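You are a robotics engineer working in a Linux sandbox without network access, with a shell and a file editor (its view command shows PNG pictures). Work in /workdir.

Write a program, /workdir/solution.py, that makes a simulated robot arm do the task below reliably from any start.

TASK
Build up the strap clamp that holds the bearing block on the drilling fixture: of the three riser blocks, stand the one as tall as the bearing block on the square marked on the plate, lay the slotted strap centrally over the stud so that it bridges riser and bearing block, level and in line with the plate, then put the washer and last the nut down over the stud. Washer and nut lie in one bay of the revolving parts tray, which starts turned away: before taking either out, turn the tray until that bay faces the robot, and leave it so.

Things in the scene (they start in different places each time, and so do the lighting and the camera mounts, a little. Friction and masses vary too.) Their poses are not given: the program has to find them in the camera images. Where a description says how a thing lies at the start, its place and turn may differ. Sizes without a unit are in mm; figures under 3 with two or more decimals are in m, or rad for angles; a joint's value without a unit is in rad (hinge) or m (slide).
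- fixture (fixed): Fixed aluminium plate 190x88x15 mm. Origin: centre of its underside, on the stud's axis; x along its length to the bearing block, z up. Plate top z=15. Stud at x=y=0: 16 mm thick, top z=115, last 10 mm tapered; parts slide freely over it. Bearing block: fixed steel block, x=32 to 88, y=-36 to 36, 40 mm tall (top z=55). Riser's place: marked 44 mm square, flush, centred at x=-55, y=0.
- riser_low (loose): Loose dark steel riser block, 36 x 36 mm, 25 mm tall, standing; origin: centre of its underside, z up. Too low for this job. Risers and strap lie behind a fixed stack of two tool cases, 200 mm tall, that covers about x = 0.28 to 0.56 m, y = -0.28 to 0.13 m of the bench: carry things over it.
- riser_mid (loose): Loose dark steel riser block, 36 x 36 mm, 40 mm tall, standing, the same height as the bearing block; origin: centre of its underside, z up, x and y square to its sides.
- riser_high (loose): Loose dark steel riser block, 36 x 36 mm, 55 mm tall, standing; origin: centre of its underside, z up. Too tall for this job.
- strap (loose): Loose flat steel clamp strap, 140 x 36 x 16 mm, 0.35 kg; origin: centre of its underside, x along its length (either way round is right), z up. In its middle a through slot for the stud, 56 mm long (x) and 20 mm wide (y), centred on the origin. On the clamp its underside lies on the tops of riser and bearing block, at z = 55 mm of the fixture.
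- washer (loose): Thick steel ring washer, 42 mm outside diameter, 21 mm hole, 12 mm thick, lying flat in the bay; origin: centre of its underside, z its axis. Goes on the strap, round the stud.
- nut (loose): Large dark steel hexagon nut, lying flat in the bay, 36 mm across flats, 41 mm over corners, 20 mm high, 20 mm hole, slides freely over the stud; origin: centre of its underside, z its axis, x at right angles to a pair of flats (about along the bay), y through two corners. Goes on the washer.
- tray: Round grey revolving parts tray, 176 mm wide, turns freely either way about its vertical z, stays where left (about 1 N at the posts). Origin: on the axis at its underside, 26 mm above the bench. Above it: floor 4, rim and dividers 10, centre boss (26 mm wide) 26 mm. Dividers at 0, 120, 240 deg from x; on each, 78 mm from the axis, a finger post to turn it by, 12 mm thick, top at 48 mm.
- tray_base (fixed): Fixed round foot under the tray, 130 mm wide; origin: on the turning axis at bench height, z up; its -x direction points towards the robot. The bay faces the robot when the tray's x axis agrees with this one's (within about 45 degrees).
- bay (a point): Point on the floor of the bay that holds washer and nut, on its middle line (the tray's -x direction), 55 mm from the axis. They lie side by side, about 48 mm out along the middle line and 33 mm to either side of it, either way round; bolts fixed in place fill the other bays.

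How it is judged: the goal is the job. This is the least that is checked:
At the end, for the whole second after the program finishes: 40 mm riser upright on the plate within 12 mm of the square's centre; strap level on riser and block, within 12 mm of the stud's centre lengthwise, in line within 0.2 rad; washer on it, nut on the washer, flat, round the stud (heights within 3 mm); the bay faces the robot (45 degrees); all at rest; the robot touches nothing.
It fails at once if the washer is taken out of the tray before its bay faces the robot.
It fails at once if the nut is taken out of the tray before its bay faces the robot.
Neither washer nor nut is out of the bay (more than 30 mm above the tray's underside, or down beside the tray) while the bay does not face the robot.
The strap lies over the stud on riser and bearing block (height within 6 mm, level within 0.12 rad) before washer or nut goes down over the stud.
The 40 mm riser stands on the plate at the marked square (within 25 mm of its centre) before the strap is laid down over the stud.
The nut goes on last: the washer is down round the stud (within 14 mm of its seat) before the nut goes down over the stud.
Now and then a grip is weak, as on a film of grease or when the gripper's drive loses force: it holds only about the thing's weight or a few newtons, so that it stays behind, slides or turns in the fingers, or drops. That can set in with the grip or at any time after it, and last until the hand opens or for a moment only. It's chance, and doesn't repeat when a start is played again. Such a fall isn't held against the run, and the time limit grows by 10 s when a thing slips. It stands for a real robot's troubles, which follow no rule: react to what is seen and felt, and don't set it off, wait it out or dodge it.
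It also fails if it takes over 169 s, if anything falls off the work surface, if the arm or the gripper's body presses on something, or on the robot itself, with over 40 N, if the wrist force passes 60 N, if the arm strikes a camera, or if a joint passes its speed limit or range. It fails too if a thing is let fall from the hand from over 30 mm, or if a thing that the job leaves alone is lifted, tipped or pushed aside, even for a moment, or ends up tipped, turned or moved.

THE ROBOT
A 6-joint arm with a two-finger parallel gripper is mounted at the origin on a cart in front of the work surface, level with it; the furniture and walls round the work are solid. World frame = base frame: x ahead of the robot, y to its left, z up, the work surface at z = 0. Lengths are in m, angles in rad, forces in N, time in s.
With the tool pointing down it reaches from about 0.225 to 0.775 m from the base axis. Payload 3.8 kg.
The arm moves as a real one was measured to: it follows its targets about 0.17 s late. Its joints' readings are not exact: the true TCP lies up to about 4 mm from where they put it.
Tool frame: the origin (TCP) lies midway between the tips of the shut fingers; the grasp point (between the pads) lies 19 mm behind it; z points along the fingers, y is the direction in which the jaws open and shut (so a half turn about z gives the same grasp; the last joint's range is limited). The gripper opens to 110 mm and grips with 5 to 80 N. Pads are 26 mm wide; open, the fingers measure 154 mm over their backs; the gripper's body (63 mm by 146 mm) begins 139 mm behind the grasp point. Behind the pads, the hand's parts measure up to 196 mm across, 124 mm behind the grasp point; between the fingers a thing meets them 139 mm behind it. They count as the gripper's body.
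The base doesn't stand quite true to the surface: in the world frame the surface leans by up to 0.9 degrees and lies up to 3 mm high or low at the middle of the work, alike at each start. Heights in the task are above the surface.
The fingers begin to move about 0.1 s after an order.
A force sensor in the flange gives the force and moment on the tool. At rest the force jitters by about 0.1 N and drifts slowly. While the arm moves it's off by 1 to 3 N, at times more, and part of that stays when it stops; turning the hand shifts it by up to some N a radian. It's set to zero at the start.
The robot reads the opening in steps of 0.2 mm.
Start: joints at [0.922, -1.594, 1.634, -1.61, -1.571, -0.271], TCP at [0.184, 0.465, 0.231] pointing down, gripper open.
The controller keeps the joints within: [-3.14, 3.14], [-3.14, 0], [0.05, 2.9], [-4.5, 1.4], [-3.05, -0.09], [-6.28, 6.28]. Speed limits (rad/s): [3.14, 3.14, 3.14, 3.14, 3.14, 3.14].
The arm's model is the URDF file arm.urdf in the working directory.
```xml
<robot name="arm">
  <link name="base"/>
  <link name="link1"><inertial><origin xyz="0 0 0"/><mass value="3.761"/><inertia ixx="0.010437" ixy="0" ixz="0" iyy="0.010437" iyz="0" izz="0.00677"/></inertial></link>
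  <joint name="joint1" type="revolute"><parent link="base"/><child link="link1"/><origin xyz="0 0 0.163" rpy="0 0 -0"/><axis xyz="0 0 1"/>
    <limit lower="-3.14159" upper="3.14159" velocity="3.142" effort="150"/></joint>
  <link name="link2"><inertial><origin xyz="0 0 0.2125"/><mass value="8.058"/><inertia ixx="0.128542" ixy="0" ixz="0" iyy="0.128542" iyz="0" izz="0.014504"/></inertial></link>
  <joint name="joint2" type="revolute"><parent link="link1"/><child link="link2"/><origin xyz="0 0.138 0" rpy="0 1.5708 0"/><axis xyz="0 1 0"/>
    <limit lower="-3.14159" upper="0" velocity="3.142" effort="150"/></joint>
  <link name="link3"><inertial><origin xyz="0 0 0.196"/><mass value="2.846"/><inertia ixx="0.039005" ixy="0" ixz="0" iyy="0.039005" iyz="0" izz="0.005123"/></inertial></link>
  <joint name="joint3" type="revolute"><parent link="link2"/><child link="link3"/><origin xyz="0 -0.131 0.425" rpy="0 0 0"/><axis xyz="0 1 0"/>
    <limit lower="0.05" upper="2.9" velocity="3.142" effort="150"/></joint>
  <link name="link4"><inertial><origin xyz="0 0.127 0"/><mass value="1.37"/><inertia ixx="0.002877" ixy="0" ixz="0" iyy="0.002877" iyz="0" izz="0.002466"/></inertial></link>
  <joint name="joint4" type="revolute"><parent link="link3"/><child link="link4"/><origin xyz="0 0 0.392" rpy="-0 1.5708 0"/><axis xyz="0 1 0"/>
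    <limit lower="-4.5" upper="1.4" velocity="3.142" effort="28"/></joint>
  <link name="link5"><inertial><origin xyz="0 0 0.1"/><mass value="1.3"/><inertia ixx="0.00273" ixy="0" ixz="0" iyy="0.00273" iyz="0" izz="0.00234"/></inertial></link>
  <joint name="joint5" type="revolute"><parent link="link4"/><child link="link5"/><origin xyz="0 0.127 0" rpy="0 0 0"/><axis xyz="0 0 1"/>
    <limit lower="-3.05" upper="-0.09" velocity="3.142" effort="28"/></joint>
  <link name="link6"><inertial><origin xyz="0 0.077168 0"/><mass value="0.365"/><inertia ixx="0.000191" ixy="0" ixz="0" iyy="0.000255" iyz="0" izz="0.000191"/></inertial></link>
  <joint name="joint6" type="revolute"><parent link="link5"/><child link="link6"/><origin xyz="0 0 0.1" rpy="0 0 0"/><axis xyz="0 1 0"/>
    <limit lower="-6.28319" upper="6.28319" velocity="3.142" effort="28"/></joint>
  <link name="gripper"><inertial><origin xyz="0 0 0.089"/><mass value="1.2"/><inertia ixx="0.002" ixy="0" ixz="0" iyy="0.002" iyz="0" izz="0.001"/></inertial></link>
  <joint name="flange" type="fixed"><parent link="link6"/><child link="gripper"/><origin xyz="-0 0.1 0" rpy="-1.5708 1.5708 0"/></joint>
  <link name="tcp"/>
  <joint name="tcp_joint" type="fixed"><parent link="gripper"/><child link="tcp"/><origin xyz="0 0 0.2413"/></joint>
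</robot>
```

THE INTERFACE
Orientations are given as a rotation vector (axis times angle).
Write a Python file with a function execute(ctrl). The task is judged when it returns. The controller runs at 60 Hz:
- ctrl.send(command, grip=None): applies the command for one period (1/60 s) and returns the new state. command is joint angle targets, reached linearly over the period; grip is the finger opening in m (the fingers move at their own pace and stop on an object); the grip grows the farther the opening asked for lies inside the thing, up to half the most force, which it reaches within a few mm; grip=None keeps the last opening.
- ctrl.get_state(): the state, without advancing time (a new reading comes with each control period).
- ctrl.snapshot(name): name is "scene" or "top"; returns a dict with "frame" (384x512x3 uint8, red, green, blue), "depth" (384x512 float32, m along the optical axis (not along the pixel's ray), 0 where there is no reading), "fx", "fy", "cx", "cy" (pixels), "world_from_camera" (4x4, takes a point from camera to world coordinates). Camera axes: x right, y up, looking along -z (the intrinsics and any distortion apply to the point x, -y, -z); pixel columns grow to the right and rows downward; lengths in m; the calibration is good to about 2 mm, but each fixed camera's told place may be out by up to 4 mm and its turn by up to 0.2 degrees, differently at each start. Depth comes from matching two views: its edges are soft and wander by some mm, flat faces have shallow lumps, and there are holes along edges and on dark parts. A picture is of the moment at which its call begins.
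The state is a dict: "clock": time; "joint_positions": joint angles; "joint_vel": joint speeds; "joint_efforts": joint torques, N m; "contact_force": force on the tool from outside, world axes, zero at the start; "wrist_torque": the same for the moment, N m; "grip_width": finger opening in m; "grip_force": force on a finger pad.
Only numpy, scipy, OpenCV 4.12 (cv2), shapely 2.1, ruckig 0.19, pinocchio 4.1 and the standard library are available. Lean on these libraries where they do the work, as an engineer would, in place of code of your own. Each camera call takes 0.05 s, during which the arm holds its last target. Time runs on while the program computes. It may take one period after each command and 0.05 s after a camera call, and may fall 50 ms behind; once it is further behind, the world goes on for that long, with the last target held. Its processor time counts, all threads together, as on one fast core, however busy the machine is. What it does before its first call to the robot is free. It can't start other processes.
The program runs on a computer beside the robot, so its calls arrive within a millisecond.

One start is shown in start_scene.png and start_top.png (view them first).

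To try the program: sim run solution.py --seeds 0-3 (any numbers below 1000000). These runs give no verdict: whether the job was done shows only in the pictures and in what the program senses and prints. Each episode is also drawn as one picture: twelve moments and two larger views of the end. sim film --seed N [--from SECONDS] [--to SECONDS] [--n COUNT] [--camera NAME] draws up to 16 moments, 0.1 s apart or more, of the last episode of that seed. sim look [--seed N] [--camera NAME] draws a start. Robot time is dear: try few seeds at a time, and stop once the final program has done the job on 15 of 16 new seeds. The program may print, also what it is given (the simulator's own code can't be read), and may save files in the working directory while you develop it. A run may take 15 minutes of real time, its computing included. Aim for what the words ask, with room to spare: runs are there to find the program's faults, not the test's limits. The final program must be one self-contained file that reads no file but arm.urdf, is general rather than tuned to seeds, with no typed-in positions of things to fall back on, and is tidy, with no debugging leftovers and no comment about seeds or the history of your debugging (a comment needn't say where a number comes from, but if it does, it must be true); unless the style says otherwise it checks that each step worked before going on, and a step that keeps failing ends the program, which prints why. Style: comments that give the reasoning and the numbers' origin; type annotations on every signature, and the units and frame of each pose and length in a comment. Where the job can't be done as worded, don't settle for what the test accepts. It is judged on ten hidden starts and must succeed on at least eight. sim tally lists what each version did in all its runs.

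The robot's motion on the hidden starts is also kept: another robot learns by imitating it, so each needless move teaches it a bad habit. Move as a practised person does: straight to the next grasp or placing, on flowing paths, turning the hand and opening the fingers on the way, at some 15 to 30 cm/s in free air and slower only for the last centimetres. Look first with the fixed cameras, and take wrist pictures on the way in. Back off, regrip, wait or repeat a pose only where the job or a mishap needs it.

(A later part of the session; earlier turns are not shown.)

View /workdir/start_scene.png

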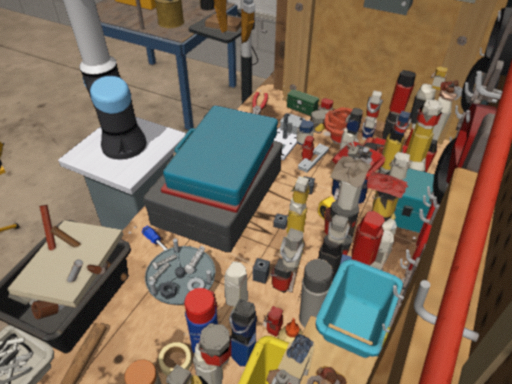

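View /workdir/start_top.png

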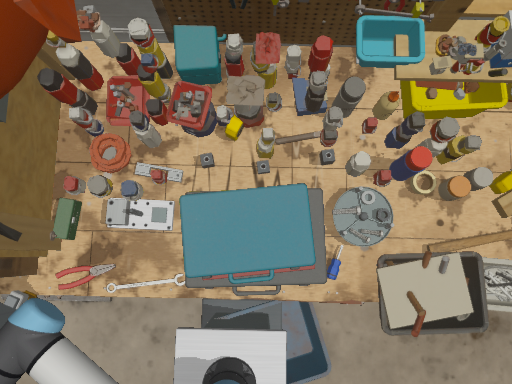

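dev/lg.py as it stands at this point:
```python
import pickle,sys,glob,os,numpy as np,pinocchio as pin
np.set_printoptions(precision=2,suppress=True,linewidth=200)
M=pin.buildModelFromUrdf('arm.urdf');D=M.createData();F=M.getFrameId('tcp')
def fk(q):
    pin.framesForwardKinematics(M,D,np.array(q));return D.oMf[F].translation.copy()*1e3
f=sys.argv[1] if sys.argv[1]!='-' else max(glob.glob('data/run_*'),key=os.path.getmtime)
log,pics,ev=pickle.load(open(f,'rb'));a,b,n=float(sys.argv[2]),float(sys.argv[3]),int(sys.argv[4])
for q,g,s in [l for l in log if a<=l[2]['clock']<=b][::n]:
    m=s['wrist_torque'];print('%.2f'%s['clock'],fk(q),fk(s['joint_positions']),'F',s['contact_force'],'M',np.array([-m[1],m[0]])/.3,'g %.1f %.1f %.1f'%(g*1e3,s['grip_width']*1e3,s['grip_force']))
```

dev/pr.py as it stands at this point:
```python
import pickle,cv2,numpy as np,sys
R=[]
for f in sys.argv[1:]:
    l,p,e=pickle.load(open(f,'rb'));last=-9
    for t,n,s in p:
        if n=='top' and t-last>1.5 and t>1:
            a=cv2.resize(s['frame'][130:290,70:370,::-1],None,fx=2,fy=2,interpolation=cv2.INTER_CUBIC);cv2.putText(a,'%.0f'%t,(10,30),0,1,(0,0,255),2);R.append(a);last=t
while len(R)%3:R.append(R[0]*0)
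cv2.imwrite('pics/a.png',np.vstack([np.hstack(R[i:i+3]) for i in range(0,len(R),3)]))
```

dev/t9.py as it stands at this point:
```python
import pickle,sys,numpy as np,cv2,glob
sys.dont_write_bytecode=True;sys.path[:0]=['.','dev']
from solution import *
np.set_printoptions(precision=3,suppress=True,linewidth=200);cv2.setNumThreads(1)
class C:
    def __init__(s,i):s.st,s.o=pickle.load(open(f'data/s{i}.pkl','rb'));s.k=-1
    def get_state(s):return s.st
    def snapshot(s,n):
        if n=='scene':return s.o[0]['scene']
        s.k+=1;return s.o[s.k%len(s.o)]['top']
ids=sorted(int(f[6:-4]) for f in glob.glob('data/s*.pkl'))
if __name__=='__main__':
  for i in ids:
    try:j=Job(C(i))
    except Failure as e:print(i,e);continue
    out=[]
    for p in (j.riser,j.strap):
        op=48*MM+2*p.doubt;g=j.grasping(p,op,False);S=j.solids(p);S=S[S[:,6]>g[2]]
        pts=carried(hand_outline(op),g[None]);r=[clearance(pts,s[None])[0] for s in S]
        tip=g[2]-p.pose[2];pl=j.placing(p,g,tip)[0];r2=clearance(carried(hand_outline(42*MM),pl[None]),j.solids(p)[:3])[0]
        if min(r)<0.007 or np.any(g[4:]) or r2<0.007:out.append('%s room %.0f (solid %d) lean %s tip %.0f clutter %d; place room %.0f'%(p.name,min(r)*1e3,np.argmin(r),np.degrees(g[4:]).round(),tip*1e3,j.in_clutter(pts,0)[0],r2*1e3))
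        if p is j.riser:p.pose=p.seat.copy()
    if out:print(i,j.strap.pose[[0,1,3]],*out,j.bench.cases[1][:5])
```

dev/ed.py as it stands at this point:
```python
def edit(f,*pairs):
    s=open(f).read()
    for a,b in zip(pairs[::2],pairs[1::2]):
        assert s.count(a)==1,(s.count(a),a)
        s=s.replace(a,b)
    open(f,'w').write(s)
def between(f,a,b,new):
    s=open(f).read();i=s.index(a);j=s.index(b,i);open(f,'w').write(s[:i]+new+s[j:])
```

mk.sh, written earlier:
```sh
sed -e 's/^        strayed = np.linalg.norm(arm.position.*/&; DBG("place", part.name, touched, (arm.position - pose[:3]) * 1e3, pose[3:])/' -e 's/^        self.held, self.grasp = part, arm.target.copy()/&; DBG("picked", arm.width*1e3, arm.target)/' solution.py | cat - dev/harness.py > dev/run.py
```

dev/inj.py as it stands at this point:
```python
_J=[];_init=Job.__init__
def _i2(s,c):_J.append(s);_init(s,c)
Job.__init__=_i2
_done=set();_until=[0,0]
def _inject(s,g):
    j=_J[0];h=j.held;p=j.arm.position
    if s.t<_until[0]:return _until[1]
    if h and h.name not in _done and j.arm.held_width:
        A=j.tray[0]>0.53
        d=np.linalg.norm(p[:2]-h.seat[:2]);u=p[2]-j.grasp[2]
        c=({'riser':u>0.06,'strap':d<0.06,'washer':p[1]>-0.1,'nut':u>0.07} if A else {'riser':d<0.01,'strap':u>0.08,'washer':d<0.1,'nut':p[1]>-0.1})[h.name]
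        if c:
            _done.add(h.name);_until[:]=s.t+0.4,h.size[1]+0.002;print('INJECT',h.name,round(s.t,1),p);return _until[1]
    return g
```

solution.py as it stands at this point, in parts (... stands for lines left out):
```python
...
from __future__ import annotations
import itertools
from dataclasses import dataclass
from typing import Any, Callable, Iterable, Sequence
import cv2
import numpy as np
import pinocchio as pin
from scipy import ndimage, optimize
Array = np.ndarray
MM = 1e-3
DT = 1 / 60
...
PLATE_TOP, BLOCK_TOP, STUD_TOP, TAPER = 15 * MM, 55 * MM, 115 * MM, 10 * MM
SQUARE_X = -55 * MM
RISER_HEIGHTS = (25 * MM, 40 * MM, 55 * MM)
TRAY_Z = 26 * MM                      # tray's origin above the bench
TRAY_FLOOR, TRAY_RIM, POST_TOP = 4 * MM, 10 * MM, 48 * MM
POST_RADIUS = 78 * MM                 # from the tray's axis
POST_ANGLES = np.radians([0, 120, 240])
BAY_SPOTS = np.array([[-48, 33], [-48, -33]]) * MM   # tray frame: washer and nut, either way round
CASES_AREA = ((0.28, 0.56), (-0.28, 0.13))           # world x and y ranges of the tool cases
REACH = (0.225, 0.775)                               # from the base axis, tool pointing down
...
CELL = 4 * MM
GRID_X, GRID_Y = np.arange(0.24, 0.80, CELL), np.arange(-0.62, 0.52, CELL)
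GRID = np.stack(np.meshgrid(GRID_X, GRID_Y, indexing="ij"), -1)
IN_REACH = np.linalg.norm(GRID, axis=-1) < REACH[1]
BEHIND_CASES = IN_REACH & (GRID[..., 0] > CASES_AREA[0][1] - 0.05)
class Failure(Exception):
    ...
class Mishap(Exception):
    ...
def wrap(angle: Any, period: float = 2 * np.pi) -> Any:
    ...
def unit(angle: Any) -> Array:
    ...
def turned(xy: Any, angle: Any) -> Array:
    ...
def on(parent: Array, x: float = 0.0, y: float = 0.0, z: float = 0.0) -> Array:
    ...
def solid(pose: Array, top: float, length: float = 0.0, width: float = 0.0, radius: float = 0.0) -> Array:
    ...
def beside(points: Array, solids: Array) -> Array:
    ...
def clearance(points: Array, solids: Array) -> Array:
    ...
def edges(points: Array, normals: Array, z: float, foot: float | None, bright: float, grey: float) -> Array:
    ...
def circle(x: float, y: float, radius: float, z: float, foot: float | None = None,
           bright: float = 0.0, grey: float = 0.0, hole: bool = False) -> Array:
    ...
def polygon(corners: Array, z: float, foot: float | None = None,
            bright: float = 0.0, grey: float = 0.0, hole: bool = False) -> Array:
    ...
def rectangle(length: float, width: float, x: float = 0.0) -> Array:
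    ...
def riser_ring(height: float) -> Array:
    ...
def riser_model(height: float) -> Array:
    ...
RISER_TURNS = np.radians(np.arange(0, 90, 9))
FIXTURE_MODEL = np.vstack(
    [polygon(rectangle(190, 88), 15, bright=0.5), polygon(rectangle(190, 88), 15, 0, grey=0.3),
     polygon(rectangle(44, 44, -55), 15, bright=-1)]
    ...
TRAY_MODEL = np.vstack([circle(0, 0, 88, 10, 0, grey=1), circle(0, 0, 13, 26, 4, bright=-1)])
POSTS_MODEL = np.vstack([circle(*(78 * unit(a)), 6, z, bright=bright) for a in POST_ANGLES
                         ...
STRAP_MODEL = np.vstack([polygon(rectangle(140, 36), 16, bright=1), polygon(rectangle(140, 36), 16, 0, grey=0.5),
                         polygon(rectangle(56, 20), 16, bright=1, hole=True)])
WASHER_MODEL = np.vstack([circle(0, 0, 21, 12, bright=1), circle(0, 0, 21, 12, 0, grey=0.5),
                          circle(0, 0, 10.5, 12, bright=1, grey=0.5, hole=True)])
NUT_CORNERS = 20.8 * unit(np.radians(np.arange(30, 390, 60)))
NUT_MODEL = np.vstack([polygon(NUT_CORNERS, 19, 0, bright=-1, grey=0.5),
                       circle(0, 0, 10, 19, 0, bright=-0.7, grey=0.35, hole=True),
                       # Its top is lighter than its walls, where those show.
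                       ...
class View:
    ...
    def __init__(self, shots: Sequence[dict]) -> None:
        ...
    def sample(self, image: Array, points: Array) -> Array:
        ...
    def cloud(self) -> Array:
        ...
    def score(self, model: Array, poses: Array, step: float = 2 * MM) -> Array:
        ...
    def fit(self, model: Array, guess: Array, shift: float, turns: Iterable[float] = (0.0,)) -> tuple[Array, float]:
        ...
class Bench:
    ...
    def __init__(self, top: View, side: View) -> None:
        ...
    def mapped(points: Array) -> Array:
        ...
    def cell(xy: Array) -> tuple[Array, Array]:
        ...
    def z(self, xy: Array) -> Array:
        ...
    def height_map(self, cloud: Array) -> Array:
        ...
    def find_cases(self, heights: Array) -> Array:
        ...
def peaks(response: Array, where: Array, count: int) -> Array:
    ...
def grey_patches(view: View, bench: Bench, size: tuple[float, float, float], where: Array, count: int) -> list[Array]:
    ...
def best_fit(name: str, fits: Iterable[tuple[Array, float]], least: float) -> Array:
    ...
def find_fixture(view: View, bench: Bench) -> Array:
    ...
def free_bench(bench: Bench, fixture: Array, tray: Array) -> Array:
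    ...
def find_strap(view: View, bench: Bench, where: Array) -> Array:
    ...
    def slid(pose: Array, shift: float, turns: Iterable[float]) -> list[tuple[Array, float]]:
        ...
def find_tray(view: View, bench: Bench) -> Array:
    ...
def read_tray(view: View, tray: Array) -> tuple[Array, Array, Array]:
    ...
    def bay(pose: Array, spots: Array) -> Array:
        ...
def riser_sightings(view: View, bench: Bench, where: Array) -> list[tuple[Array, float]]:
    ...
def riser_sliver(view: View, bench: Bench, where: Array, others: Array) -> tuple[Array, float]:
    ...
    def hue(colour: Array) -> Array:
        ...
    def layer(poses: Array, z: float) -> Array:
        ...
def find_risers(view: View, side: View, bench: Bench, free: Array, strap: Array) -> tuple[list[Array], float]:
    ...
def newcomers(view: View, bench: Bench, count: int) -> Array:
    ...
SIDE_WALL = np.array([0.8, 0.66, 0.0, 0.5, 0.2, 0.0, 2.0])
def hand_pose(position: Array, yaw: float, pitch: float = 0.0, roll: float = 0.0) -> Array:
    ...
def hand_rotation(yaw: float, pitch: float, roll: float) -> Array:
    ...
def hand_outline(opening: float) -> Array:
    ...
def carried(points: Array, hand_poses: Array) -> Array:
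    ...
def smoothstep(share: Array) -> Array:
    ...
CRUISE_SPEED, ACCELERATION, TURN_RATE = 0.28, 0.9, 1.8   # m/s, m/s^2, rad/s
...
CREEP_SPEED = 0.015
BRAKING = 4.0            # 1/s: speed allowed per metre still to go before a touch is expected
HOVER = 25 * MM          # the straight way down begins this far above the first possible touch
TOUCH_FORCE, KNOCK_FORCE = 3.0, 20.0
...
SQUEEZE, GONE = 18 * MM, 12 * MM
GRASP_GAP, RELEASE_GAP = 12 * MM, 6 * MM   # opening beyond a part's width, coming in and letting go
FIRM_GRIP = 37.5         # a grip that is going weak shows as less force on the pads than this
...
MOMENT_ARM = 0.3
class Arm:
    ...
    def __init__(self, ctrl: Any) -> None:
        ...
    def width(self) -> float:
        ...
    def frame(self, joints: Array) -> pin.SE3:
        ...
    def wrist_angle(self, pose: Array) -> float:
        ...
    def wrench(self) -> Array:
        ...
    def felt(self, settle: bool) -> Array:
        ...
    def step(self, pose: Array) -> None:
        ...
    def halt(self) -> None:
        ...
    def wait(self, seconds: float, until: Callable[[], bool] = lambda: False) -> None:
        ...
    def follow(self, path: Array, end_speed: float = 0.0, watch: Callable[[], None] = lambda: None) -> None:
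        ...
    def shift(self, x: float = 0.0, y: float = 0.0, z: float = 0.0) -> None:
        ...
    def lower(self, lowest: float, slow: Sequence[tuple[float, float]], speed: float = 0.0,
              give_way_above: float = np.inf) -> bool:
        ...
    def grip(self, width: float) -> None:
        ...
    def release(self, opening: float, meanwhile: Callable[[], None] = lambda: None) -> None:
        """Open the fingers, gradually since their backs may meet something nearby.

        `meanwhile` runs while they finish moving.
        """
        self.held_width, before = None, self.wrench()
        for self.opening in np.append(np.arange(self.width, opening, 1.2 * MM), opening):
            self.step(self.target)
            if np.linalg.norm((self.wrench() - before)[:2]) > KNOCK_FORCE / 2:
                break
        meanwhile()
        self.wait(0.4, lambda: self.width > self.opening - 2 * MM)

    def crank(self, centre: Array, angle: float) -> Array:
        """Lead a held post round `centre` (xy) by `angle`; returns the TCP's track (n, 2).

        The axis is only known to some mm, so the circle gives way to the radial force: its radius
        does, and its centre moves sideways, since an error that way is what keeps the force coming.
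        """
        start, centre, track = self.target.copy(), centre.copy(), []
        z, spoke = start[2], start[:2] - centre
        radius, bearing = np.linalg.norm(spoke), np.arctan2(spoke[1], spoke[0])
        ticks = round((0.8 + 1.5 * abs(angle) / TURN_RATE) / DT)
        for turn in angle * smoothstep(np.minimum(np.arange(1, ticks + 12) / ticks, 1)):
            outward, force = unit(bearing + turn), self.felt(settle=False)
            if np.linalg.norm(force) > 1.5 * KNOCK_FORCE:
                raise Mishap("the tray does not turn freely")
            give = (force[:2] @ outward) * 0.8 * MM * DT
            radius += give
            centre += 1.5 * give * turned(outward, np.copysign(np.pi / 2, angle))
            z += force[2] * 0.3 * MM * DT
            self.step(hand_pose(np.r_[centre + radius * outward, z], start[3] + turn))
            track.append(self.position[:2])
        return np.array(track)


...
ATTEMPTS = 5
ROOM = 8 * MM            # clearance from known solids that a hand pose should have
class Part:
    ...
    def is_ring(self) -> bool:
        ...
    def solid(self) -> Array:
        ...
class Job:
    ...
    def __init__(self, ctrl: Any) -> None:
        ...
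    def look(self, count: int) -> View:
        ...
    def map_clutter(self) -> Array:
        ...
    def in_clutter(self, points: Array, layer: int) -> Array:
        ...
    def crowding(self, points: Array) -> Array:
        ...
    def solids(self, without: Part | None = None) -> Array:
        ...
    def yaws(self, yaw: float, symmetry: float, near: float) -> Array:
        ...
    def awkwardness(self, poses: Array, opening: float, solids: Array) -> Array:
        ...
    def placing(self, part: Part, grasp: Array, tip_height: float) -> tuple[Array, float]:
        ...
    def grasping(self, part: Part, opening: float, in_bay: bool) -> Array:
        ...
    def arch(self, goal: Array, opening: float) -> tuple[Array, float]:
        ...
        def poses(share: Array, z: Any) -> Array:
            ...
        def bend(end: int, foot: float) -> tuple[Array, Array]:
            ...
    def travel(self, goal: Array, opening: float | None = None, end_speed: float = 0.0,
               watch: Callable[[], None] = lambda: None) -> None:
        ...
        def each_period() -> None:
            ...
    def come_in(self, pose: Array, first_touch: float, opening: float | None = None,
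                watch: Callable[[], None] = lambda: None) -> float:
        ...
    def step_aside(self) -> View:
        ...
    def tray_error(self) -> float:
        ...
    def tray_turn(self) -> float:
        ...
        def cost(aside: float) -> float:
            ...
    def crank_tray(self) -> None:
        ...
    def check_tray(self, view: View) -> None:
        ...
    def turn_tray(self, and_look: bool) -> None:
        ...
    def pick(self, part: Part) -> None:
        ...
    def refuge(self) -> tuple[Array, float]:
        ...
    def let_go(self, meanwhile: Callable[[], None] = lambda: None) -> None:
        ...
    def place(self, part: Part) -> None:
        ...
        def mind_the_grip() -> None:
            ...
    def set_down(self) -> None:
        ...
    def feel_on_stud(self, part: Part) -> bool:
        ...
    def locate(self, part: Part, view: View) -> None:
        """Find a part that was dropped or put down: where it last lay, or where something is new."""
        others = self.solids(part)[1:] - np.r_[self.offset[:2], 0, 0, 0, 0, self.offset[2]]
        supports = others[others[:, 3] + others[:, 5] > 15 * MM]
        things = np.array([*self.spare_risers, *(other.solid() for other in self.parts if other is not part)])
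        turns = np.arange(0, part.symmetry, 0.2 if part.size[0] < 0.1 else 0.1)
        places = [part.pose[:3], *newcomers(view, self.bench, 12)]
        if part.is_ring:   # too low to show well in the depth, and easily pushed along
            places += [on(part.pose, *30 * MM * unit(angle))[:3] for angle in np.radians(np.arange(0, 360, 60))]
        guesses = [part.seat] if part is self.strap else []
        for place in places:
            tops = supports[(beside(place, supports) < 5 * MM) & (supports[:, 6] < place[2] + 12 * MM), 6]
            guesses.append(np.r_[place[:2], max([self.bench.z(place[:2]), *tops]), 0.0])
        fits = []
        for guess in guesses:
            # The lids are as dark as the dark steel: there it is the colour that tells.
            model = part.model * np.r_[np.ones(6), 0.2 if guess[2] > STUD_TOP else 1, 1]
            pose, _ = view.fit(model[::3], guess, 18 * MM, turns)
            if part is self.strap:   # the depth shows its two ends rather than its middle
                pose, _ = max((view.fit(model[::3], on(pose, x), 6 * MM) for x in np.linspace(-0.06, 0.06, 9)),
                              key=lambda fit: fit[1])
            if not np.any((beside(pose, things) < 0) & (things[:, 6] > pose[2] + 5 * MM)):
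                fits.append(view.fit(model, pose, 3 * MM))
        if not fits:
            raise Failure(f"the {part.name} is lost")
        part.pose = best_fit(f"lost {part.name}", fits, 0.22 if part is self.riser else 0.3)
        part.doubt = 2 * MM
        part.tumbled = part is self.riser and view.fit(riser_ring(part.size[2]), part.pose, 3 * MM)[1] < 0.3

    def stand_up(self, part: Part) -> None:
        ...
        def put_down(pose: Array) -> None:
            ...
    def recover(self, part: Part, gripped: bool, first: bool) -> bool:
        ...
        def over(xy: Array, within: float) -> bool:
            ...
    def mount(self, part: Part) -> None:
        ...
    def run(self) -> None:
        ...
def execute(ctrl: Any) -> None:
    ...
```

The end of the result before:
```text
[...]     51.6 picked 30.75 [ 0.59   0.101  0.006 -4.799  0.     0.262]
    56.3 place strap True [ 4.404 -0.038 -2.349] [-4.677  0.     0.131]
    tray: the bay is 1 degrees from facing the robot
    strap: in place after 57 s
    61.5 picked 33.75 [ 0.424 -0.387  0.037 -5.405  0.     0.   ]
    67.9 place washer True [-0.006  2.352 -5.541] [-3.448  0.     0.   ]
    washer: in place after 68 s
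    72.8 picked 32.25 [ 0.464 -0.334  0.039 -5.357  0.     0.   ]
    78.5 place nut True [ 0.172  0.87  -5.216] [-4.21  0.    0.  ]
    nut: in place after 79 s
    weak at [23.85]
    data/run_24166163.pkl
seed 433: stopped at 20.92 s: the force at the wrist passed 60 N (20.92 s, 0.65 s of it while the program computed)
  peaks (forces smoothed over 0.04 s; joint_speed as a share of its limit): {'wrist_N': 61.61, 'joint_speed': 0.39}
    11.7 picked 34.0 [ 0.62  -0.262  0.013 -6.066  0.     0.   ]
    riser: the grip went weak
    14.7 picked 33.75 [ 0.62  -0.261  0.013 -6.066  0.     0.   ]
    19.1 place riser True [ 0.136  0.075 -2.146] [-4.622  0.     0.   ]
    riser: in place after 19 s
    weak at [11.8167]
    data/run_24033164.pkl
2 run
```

```bash
cd /workdir; python3 dev/lg.py data/run_24033164.pkl 20 21 4; echo; python3 dev/lg.py data/run_24166163.pkl 22.6 30 10;echo; python3 dev/lg.py data/run_24166163.pkl 44.8 46.6 10; python3 dev/pr.py data/run_24166163.pkl data/run_24033164.pkl
```

View /workdir/pics/a.png

```text
20.00 [458.82 224.2  131.15] [457.21 223.07 101.83] F [ 3.9  -5.02  0.71] M [-0.09 -0.05] g 42.0 42.0 0.0
20.07 [466.34 228.25 138.36] [457.87 223.46 115.03] F [ 2.37 -4.63  0.32] M [-0.55 -0.29] g 42.0 42.0 0.0
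20.13 [478.02 234.55 143.18] [460.82 225.1  125.66] F [ 1.46 -4.71 -0.16] M [-0.76 -0.46] g 48.0 42.0 0.0
20.20 [491.28 241.71 145.75] [467.28 228.59 133.89] F [ 2.19 -4.94 -0.03] M [-0.65 -0.39] g 48.0 43.5 0.0
20.27 [503.79 248.46 146.83] [476.89 233.72 139.84] F [ 1.69 -5.17 -0.48] M [-0.37 -0.23] g 48.0 47.0 0.0
20.33 [515.84 254.96 147.13] [488.12 239.73 143.59] F [ 2.02 -4.97 -0.09] M [-0.07 -0.1 ] g 48.0 47.8 0.0
20.40 [527.86 261.44 145.91] [499.87 246.06 145.67] F [ 2.25 -4.74  0.57] M [-0.02  0.02] g 48.0 48.0 0.0
20.47 [539.99 267.98 141.53] [511.81 252.5  146.39] F [ 2.95 -3.26  0.38] M [-0.05 -0.01] g 48.0 48.0 0.0
20.53 [551.37 274.12 132.89] [523.89 259.   145.23] F [ 2.78 -4.23  0.66] M [-0.   -0.04] g 48.0 48.0 0.0
20.60 [560.77 279.19 119.94] [535.85 265.44 141.22] F [ 2.71 -3.39  1.1 ] M [0.17 0.05] g 48.0 48.0 0.0
20.67 [567.67 282.91 103.32] [546.96 271.42 133.58] F [ 3.52 -3.31  1.86] M [0.28 0.17] g 48.0 48.0 0.0
20.73 [571.94 285.22  85.4 ] [556.51 276.58 122.02] F [ 3.3  -1.51  2.1 ] M [0.42 0.2 ] g 48.0 48.0 0.0
20.80 [574.25 286.46  67.58] [563.91 280.61 107.31] F [ 3.61 -2.45  1.62] M [0.46 0.31] g 48.0 48.0 0.0
20.87 [575.14 286.94  53.07] [569.05 283.43  90.77] F [ 4.18 -3.09  1.24] M [0.44 0.27] g 48.0 48.0 0.0

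22.60 [511.68 233.35  53.23] [511.67 233.35  55.68] F [-1.37 -2.9   0.63] M [-0.27 -0.46] g 52.0 52.0 0.0
22.77 [511.68 233.35  50.73] [511.68 233.35  53.11] F [-1.29 -2.94 -0.03] M [-0.22 -0.52] g 52.0 52.0 0.0
22.93 [511.68 233.35  46.78] [511.68 233.35  50.59] F [-0.95 -2.63  0.74] M [-0.17 -0.46] g 52.0 52.0 0.0
23.10 [511.68 233.35  40.11] [511.74 233.37  45.8 ] F [-1.01 -2.57  0.94] M [-0.21 -0.42] g 52.0 52.0 0.0
23.27 [511.68 233.35  36.75] [511.65 233.35  40.23] F [-0.95 -2.58 -0.12] M [-0.15 -0.47] g 52.0 52.0 0.0
23.43 [511.68 233.35  35.15] [511.65 233.34  36.78] F [-1.03 -2.72  0.9 ] M [-0.19 -0.4 ] g 52.0 52.0 0.0
23.60 [511.68 233.35  35.15] [511.65 233.34  35.39] F [-1.1  -2.93  0.74] M [-0.12 -0.43] g 18.0 47.2 0.1
23.77 [511.68 233.35  37.09] [511.72 233.36  35.32] F [-1.74 -3.03  1.26] M [-0.62 -0.59] g 18.0 35.0 38.4
23.93 [511.71 233.41  58.89] [511.24 233.25  39.97] F [-1.33 -2.9  -3.92] M [-0.22 -0.48] g 18.0 33.5 28.9
24.10 [511.74 233.48  67.34] [511.8  233.44  59.02] F [-0.38 -2.75 -0.64] M [-0.05 -0.43] g 18.0 33.5 28.7
24.27 [511.74 233.48  62.34] [511.85 233.5   65.03] F [-0.95 -2.7  -2.14] M [-0.12 -0.52] g 18.0 33.5 28.7
24.43 [511.74 233.48  57.34] [511.61 233.45  61.61] F [-1.25 -2.37 -1.62] M [-0.22 -0.47] g 18.0 33.5 28.7
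24.60 [511.74 233.48  52.34] [511.57 233.45  56.81] F [-1.16 -2.94 -1.66] M [-0.19 -0.49] g 18.0 33.5 28.7
24.77 [511.74 233.48  47.34] [511.57 233.45  51.85] F [-0.92 -3.09 -1.26] M [-0.13 -0.5 ] g 18.0 33.5 28.7
24.93 [511.74 233.48  42.67] [511.56 233.45  46.85] F [-1.26 -2.74 -1.23] M [-0.21 -0.43] g 18.0 33.5 28.7
25.10 [511.74 233.48  39.88] [511.53 233.43  42.53] F [-0.9  -2.72 -1.75] M [-0.07 -0.45] g 18.0 33.5 28.7
25.27 [511.74 233.48  37.38] [511.55 233.44  39.6 ] F [-0.93 -3.38 -1.73] M [-0.2  -0.49] g 18.0 33.5 28.7
25.43 [511.74 233.48  35.15] [511.56 233.44  37.04] F [-0.99 -2.47 -1.76] M [-0.21 -0.43] g 18.0 33.5 28.7
25.60 [511.74 233.48  35.15] [511.74 233.49  35.6 ] F [-2.49 -2.58  3.27] M [-1.21 -0.59] g 40.7 33.2 40.4
25.77 [511.74 233.48  35.15] [511.74 233.47  35.22] F [-1.85 -2.92  0.78] M [-0.25 -0.43] g 40.8 41.0 0.0
25.93 [511.74 233.48  41.27] [511.66 233.46  35.54] F [-1.38 -2.76  0.1 ] M [-0.18 -0.48] g 42.0 42.0 0.0
26.10 [511.65 233.44  71.09] [511.48 233.41  45.29] F [ 0.   -3.47 -1.35] M [-0.09 -0.54] g 42.0 42.0 0.0
26.27 [508.58 232.04 117.03] [511.39 233.23  76.18] F [-1.56 -2.07 -1.38] M [-0.04 -0.49] g 42.0 42.0 0.0
26.43 [499.45 227.87 162.4 ] [508.1  231.62 119.74] F [-1.35 -2.65  1.02] M [-0.03 -0.42] g 42.0 42.0 0.0
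26.60 [481.11 219.51 204.16] [498.19 227.05 164.44] F [ 0.13 -2.57 -0.36] M [ 0.13 -0.3 ] g 42.0 42.0 0.0
26.77 [450.8  205.68 236.16] [478.7  218.09 205.19] F [ 0.06 -1.77  2.13] M [ 0.18 -0.24] g 42.0 42.0 0.0
26.93 [411.38 187.69 252.35] [447.82 203.91 235.7 ] F [ 0.81 -2.75  0.82] M [ 0.23 -0.38] g 42.0 42.0 0.0
27.10 [369.18 168.44 254.92] [408.79 186.01 251.32] F [ 0.22 -2.22  1.65] M [-0.   -0.39] g 42.0 42.0 0.0
27.27 [326.87 149.13 253.43] [366.83 166.8  254.96] F [ 0.27 -3.61  0.62] M [-0.06 -0.51] g 42.0 42.0 0.0
27.43 [284.9  129.98 248.35] [324.5  147.37 253.7 ] F [-0.78 -4.14  0.96] M [-0.21 -0.49] g 42.0 42.0 0.0
27.60 [257.72 117.58 237.02] [284.46 129.07 247.91] F [-2.47 -3.45  0.95] M [-0.71 -0.78] g 42.0 42.0 0.0
27.77 [254.74 116.22 230.  ] [261.14 118.85 236.86] F [-1.95 -3.2   0.09] M [-0.82 -0.75] g 42.0 42.0 0.0
27.93 [254.74 116.22 230.  ] [255.67 116.6  231.22] F [-1.35 -2.71  0.76] M [-0.29 -0.48] g 42.0 42.0 0.0
28.47 [266.   121.38 230.  ] [256.15 116.87 230.04] F [-2.19 -3.26 -0.2 ] M [-0.65 -0.76] g 52.0 47.8 0.0
28.63 [299.32 136.64 230.  ] [270.57 123.24 230.33] F [-2.08 -2.82  0.66] M [-0.88 -0.74] g 52.0 52.0 0.0
28.80 [340.37 155.44 230.  ] [303.17 137.78 230.8 ] F [-1.11 -3.63 -0.58] M [-0.48 -0.69] g 52.0 52.0 0.0
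28.97 [380.74 173.92 230.  ] [342.65 155.82 230.9 ] F [-2.08 -3.15 -0.79] M [-0.23 -0.55] g 52.0 52.0 0.0
29.13 [420.83 192.28 225.55] [382.93 174.35 230.4 ] F [-1.4  -2.31 -0.12] M [-0.2 -0.5] g 52.0 52.0 0.0
29.30 [458.68 209.61 208.42] [422.96 192.74 224.19] F [-1.68 -2.64  0.36] M [-0.13 -0.42] g 52.0 52.0 0.0
29.47 [487.54 222.83 175.38] [459.83 209.68 205.34] F [ 0.06 -3.55  1.99] M [ 0.19 -0.33] g 52.0 52.0 0.0
29.63 [502.84 229.84 132.31] [487.26 222.36 171.77] F [-0.59 -2.22  0.93] M [ 0.22 -0.29] g 52.0 52.0 0.0
29.80 [507.56 232.    90.93] [502.27 229.32 129.36] F [ 0.35 -2.78  0.23] M [ 0.23 -0.31] g 52.0 52.0 0.0
29.97 [507.81 232.11  70.93] [506.89 231.61  91.92] F [ 0.12 -2.55 -1.29] M [ 0.09 -0.41] g 52.0 52.0 0.0

44.80 [590.18 100.53  32.75] [590.03 100.99  57.15] F [-1.09 -2.53 -2.77] M [ 2.96 -0.82] g 48.0 48.0 1.7
44.97 [590.18 100.53  38.52] [590.18 100.62  33.86] F [-1.73 -2.64  7.61] M [-0.77 -0.14] g 48.0 48.0 5.7
45.13 [590.1  100.52  46.58] [590.01 100.53  36.79] F [-1.83 -3.06 -2.91] M [ 2.77 -0.78] g 48.0 48.0 5.1
45.30 [588.96 100.32  74.56] [589.72 100.51  48.99] F [-0.72 -2.72 -4.7 ] M [ 3.09 -0.71] g 48.0 48.0 5.1
45.47 [583.19  99.34 120.04] [588.17 100.17  79.4 ] F [-0.48 -1.76 -3.54] M [ 3.17 -0.77] g 48.0 48.0 5.1
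45.63 [570.47  97.17 164.66] [582.18  99.04 122.54] F [ 0.21 -2.12 -1.97] M [ 3.13 -0.69] g 48.0 48.0 5.1
45.80 [547.84  93.32 204.9 ] [568.65  96.68 166.38] F [ 0.55 -2.38 -2.49] M [ 3.21 -0.66] g 48.0 48.0 5.1
45.97 [513.66  87.5  235.24] [545.01  92.58 205.62] F [ 0.75 -2.78 -1.53] M [ 3.13 -0.74] g 48.0 48.0 5.1
46.13 [471.4   80.3  251.29] [510.59  86.6  234.93] F [ 0.08 -1.98 -1.41] M [ 2.6 -0.7] g 48.0 48.2 5.5
46.30 [426.56  72.66 254.99] [468.68  79.42 250.84] F [-0.66 -3.23 -0.63] M [ 1.98 -0.63] g 48.0 48.2 5.4
46.47 [381.46  64.98 254.18] [423.9   71.79 255.43] F [-0.69 -2.14 -1.6 ] M [ 1.21 -0.58] g 48.0 48.2 5.4
```

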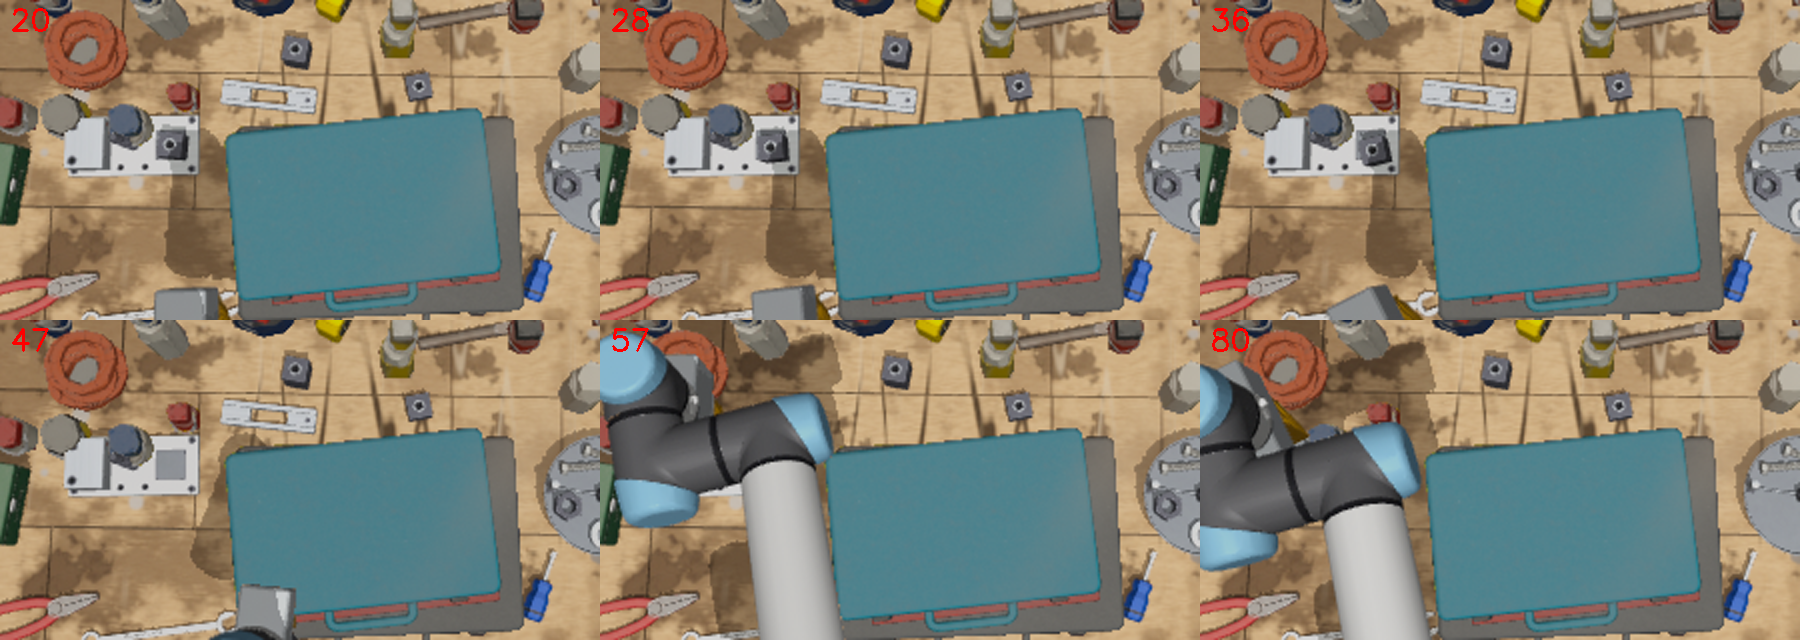

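```bash
cd /workdir; cat > dev/t18.py <<'E'
from t9 import *
np.set_printoptions(precision=0,linewidth=250)
j=Job(C(433));h=j.bench.heights
I=np.nonzero((GRID_X>.50)&(GRID_X<.72))[0][::2];J=np.nonzero((GRID_Y>.22)&(GRID_Y<.44))[0][::2];print('     ',GRID_Y[J]*1e3);print(np.c_[GRID_X[I],h[I][:,J]]*1e3)
np.set_printoptions(precision=3)
l,p,e=pickle.load(open('data/run_24033164.pkl','rb'));a=j.arm
for x in l[-4:]:
    T=a.frame(np.array(x[2]['joint_positions']));print(T.translation,np.arctan2(T.rotation[1,0],T.rotation[0,0]),np.array(x[2]['contact_force']),np.array(x[2]['wrist_torque']),x[2]['grip_force'])
l,p,e=pickle.load(open('data/run_24166163.pkl','rb'));j=Job(C(439));print(j.riser.seat)
for t0 in (19,27.5,35):
    v=View([x[2] for x in p if x[1]=='top' and t0<x[0]<t0+2])
    for w in ((1,1),(1,.1),(1,0)):
        m=j.riser.model*np.r_[np.ones(6),w];q,_=v.fit(m[::3],j.riser.seat*[1,1,1,0],18*MM,np.arange(0,1.57,.2));q,s=v.fit(m,q,3*MM);q2,s2=v.fit(m,q,3*MM,RISER_TURNS);print(t0,w,q,s,q2[3]%(np.pi/2),s2)
E
python3 dev/t18.py; sim film --seed 433 --from 20.3 --to 20.9 --n 4 --camera scene
```

```text
      [220. 228. 236. 244. 252. 260. 268. 276. 284. 292. 300. 308. 316. 324. 332. 340. 348. 356. 364. 372. 380. 388. 396. 404. 412. 420. 428. 436.]
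[[500.  13.  14.  11.  11.   9.   8.   8.   8.   8.   6.   4.   1.   1.  -1.  -1.  -1.   1.   1.   4.   6.   7.  10.   4.   1.   0.   0.   1.   1.]
 [508.   7.   7.   5.   2.   1.   3.   3.   3.   3.   4.   3.   0.   0.  -1.  -1.  -1.  -1.  -1.   1.   2.   5.   4.   4.   2.   3.   1.   1.   1.]
 [516.   1.  -1.  -1.  -1.  -1.  -1.   1.   3.   3.   5.   7.  14.  15.   6.   1.  -1.  -1.  -1.   2.   2.   3.   4.   4.   4.   4.   4.   1.   1.]
 [524.  -1.  -1.  -1.  -1.  -1.  -1.  -0.   2.   9.  34.  50.  50.  39.  31.  15.   7.   3.   2.   3.   4.   4.   4.   5.   8.  18.   8.   4.   2.]
 [532.  -1.  -1.  -1.  -1.  -1.  -1.  -1.   2.  46.  62.  69.  77.  69.  55.  37.  23.  10.   6.   4.   4.   4.  35.  57.  54.  53.  29.  26.  12.]
 [540.  -1.  -1.  -1.  -1.  -1.  -1.  -1.   3.  66.  78.  82.  83.  76.  69.  46.  23.  17.   8.   4.   4.  43.  59.  64.  65.  64.  55.  37.  23.]
 [548.  -1.  -1.  -1.  -1.  -1.  -1.  -1.   4.  72.  82.  83.  85.  79.  69.  48.  30.  22.  11.   6.  23.  58.  63.  65.  67.  68.  63.  47.  36.]
 [556.  -1.  -0.  -0.  -1.  -1.  -1.  -1.  -1.  64.  82.  83.  83.  76.  66.  47.  29.  22.  10.   7.  42.  63.  65.  66.  67.  67.  64.  53.  41.]
 [564.   0.   5.   7.   7.   5.  -1.  -1.  -1.  39.  75.  81.  76.  69.  58.  46.  -1.  15.   7.   5.  34.  65.  66.  66.  67.  66.  61.  51.  44.]
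 [572.  30.  49.  53.  45.  27.  12.   2.   5.  10.  39.  55.  56.  54.  46.  35.  -1.  10.   5.   3.  10.  63.  66.  66.  65.  62.  56.  48.  34.]
 [580.  82.  83.  77.  61.  40.  24.  12.   8.   7.   8.  13.  23.  23.  23.  21.  14.   5.   1.   0.   1.  41.  61.  62.  60.  55.  47.  41.  28.]
 [588.  85.  89.  86.  70.  51.  32.  17.   8.   4.   4.   6.  10.  11.  11.   7.   3.   2.   1.  -1.  -1.   2.  41.  45.  46.  43.  38.  26.  20.]
 [596.  80.  84.  79.  69.  33.  30.  17.   8.   4.   4.   7.   6.   5.   4.   4.   3.   3.   1.   4.   1.   5.  31.  31.  26.  24.  24.  17.  11.]
 [604.  59.  68.  59.  61.  37.  30.  18.  11.   6.   4.   4.   1.   0.   1.  92.  98. 100. 100. 100.  98.  95.  84.  69.  54.  24.  20.  11.   4.]
 [612.  10.  35.  43.  41.  36.  27.  17.   6.   2.  -0.  -1.  -1.   0.  90. 101. 114. 112. 110. 108. 106. 102.  96.  88.  74.  54.  26.  15.   5.]
 [620.  -1.   7.  18.  29.  26.  18.  10.   4.  -1.  -1.  -1.  -1.   0.  96. 116. 114. 110. 107. 107. 109. 109. 105.  96.  86.  72.  55.  29.  14.]
 [628.  -1.  -1.   5.  12.  12.   9.   6.   1.  -1.  -1.  -1.  -1.  81. 117. 117. 108. 103.  89.  94. 100. 109. 111. 106.  94.  77.  55.  32.  27.]
 [636.  -1.  -1.  -1.   1.   3.   3.  -0.  -1.  -1.  -1.  -1.  -1.  85. 119. 112. 104.  88.  83.  75.  75. 106. 115. 110. 100.  83.  65.  46.  26.]
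 [644.  -1.  -1.  -1.  -1.  -1.  -1.  -1.  -1.  -1.  -1.  -1.  -1. 112. 118. 106.  98.  83.  75.  67.  69. 106. 117. 116. 102.  90.  77.  46.  26.]
 [652.  -1.  -1.  -1.  -1.  -1.  -1.  -1.  -1.  -1.  -1.  -1.  -1. 117. 117. 110.  89.  82.  70.  66.  66.  94. 112. 117. 103.  95.  82.  -1.  -1.]
 [660.  -0.  -0.  -1.  -1.  -1.  -1.  -1.  -1.  -1.  -1.  -1.  -1. 105. 118. 110.  91.  79.  70.  68.  71.  95. 112. 115. 108.  90.  82.  -1.  35.]
 [668.   0.   0.  -1.  -1.  -1.  -1.  -1.  -1.  -1.  -1.  -1.  -1.  99. 114. 109. 102.  93.  87.  88.  94.  97. 117. 113. 100.  86.  78.  65.  -1.]
 [676.  -0.   0.  -1.  -1.  -1.  -1.  -1.  -1.  -1.  -1.   0.   2.  36. 111. 111. 106. 102. 100. 101. 108. 118. 118. 110.  96.  81.  73.  -1.  -1.]
 [684.  -0.   0.   1.   2.  21.  47.  34.  10.   1.   1.   0.   0.  17.  96. 109. 109. 106. 106. 112. 118. 118. 113. 101.  92.  82.  67.  -1.  -1.]
 [692.  -1.   0.  71. 116. 164. 173. 144. 104.  34.  14.   2.   1.   5.  15.  98. 103. 106. 107. 109. 109. 108. 101.  90.  82.  -1.  -1.  -1.  24.]
 [700.  -1.   2.  90. 182. 204. 200. 172. 140. 103.  61.  21.   3.   1.   1.   6.  44.  62.  87.  99.  99.  86.  82.  74.  -1.  -1.  -1.  27.  27.]
 [708.  -1.   3.  82. 201. 211. 211. 197. 172. 103.  61.  22.  22.   3.   1.   0.  12.  36.  46.  -1.  -1.  -1.  -1.  -1.  62.  57.  50.  40.  27.]
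 [716.  -1.   4.  50. 193. 210. 210. 203. 188. 146.  -1.  -1.  29.  16.   1.  -1.   3.  15.  24.  -1.  -1.  -1.  -1.  -1.  44.  53.  53. 124.  40.]]
[0.568 0.283 0.095] 2.1851409420762256 [ 3.987 -3.627  0.475] [ 0.069 -0.139 -0.062] 0.0
[0.569 0.283 0.091] 2.1877809604712373 [ 4.176 -3.089  1.237] [ 0.08  -0.133 -0.054] 0.0017816353926036754
[0.57  0.284 0.087] 2.189988965455915 [-4.18  -8.06  25.187] [-0.812  2.107  0.022] 12.475902687263556
[0.571 0.284 0.083] 2.191896774380403 [-28.518 -19.941  75.551] [-3.349  8.65   0.367] 34.520206105972484
[0.515 0.245 0.013 1.607]
19 (1, 1) [0.511 0.237 0.013 0.117] 0.43486388022766304 0.11417994796639999 0.4349485192153799
19 (1, 0.1) [0.512 0.238 0.013 0.021] 0.7453965203117902 0.021090461176813798 0.7453965203117902
19 (1, 0) [0.512 0.238 0.013 0.021] 0.799625120125711 0.021090461176813798 0.799625120125711
27.5 (1, 1) [0.507 0.237 0.013 1.152] 0.38025708439894707 0.3664531570756111 0.4112203698850384
27.5 (1, 0.1) [0.507 0.236 0.013 1.173] 0.6068833289057471 0.2905274968390812 0.6726274339474855
27.5 (1, 0) [0.507 0.236 0.013 1.636] 0.7189430442328254 0.2572514289188774 0.7177339337455729
35 (1, 1) [0.503 0.234 0.013 0.381] 0.4214869148931221 0.3732332392614788 0.4215682488498523
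35 (1, 0.1) [0.503 0.234 0.013 0.355] 0.6890316766789404 0.35535065034896013 0.6890316766789404
35 (1, 0) [0.503 0.234 0.013 0.355] 0.7361255326929191 0.35535065034896013 0.7361255326929191
picture: /workdir/pics/part_2_433.png
```

```bash
cd /workdir; python3 - <<'E'
import sys;sys.path.insert(0,'dev')
from ed import *
between('solution.py','        self.held_width, before = None, self.wrench()','    def crank(','''        self.held_width, before = None, self.wrench()

        def aside() -> float:
            return float(np.linalg.norm((self.wrench() - before)[:2]))

        for self.opening in np.append(np.arange(self.width, opening, 1.2 * MM), opening):
            self.step(self.target)
            if aside() > KNOCK_FORCE / 2:
                break
        meanwhile()
        self.wait(0.4, lambda: self.width > self.opening - 2 * MM)
        # Gripped askew, a thing is wider than expected. It then presses on both pads, not to one side.
        while self.state["grip_force"] > 1 + aside():
            if self.opening > opening + 25 * MM:
                raise Failure("the fingers do not come free")
            self.opening += 0.6 * MM
            self.step(self.target)

''')
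edit('solution.py','''            # The lids are as dark as the dark steel: there it is the colour that tells.
            model = part.model * np.r_[np.ones(6), 0.2 if guess[2] > STUD_TOP else 1, 1]
''','''            # The lids are as dark as the dark steel, and the plate is as grey as the riser.
            on_lid, on_plate = guess[2] > STUD_TOP, 8 * MM < guess[2] - self.bench.z(guess[:2]) < 20 * MM
            model = part.model * np.r_[np.ones(6), 0.2 if on_lid else 1, 0.0 if on_plate and part is self.riser else 1]
''','''                fits.append(view.fit(model, pose, 3 * MM))''','''                fits.append(view.fit(model, pose, 3 * MM, (0.0,) if part is self.strap else turns))''')
E
awk 'length>120{print FILENAME": "FNR": "$0}' solution.py; sh dev/mk.sh; cat dev/run.py dev/inj.py | sed 's/A=j.tray\[0\]>0.53/A=j.tray[1]<-0.4/; s/_done=set()/_done={"strap","washer"}/' > dev/run2.py; sim run dev/run.py --seeds 439 | grep -v -e drawn -e printed; sim run dev/run2.py --seeds 33 | grep -v -e drawn -e printed
```

```text
seed 439: ran (57.23 s, 0.54 s of it while the program computed)
  peaks (forces smoothed over 0.04 s; joint_speed as a share of its limit): {'wrist_N': 15.85, 'joint_speed': 0.44}
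    12.9 picked 34.5 [ 0.624 -0.356  0.024 -5.969  0.     0.   ]
    17.4 place riser True [ 0.061  0.1   -0.654] [-4.677  0.     0.   ]
    riser: it may not be properly seated
    23.7 picked 34.0 [ 0.512  0.234  0.035 -4.691  0.     0.   ]
    25.5 place riser True [ 0.189  0.045 -0.042] [-4.677  0.     0.   ]
    riser: in place after 26 s
    29.0 picked 34.25 [ 0.59   0.101  0.006 -4.802  0.     0.262]
    33.5 place strap True [4.054 0.038 0.63 ] [-4.677  0.     0.131]
    tray: the bay is 1 degrees from facing the robot
    strap: in place after 34 s
    38.5 picked 37.0 [ 0.424 -0.387  0.039 -5.41   0.     0.   ]
    44.6 place washer True [ 0.114  2.298 -0.705] [-3.452  0.     0.   ]
    washer: in place after 45 s
    49.4 picked 33.5 [ 0.464 -0.334  0.04  -5.357  0.     0.   ]
    54.8 place nut True [ 0.158  1.402 -0.231] [-4.21  0.    0.  ]
    nut: in place after 55 s
    weak at []
    data/run_24372187.pkl
1 run
seed 33: ran (68.03 s, 0.96 s of it while the program computed)
  peaks (forces smoothed over 0.04 s; joint_speed as a share of its limit): {'wrist_N': 13.32, 'joint_speed': 0.66}
    12.2 picked 34.0 [ 0.649 -0.252  0.014 -0.633 -0.14   0.   ]
    INJECT riser 12.7 [ 0.647 -0.246  0.076]
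    riser: the grip went weak
    riser: it slipped out of the fingers
    20.4 picked 34.0 [ 0.591 -0.162  0.013 -0.464  0.279  0.   ]
    37.1 picked 34.0 [ 0.48  -0.038  0.212 -0.771  0.     0.   ]
    39.8 place riser True [0.304 0.076 2.919] [-1.642  0.     0.   ]
    riser: in place after 40 s
    43.1 picked 33.75 [ 0.601  0.1    0.003 -1.59   0.    -0.105]
    47.2 place strap True [-0.061 -0.026  1.343] [-1.642  0.    -0.052]
    tray: the bay is 0 degrees from facing the robot
    strap: in place after 47 s
    52.3 picked 37.25 [ 0.425 -0.424  0.039 -2.366  0.     0.   ]
    58.0 place washer True [0.248 0.085 0.636] [-0.998  0.     0.   ]
    washer: in place after 58 s
    62.6 picked 33.5 [ 0.471 -0.376  0.041 -2.202  0.     0.   ]
    INJECT nut 63.2 [ 0.471 -0.373  0.111]
    nut: the grip went weak
    nut: it slipped out of the fingers
    Stopped: the lost nut is not to be seen (best match 0.19)
    weak at []
    data/run_24527360.pkl
1 run
```

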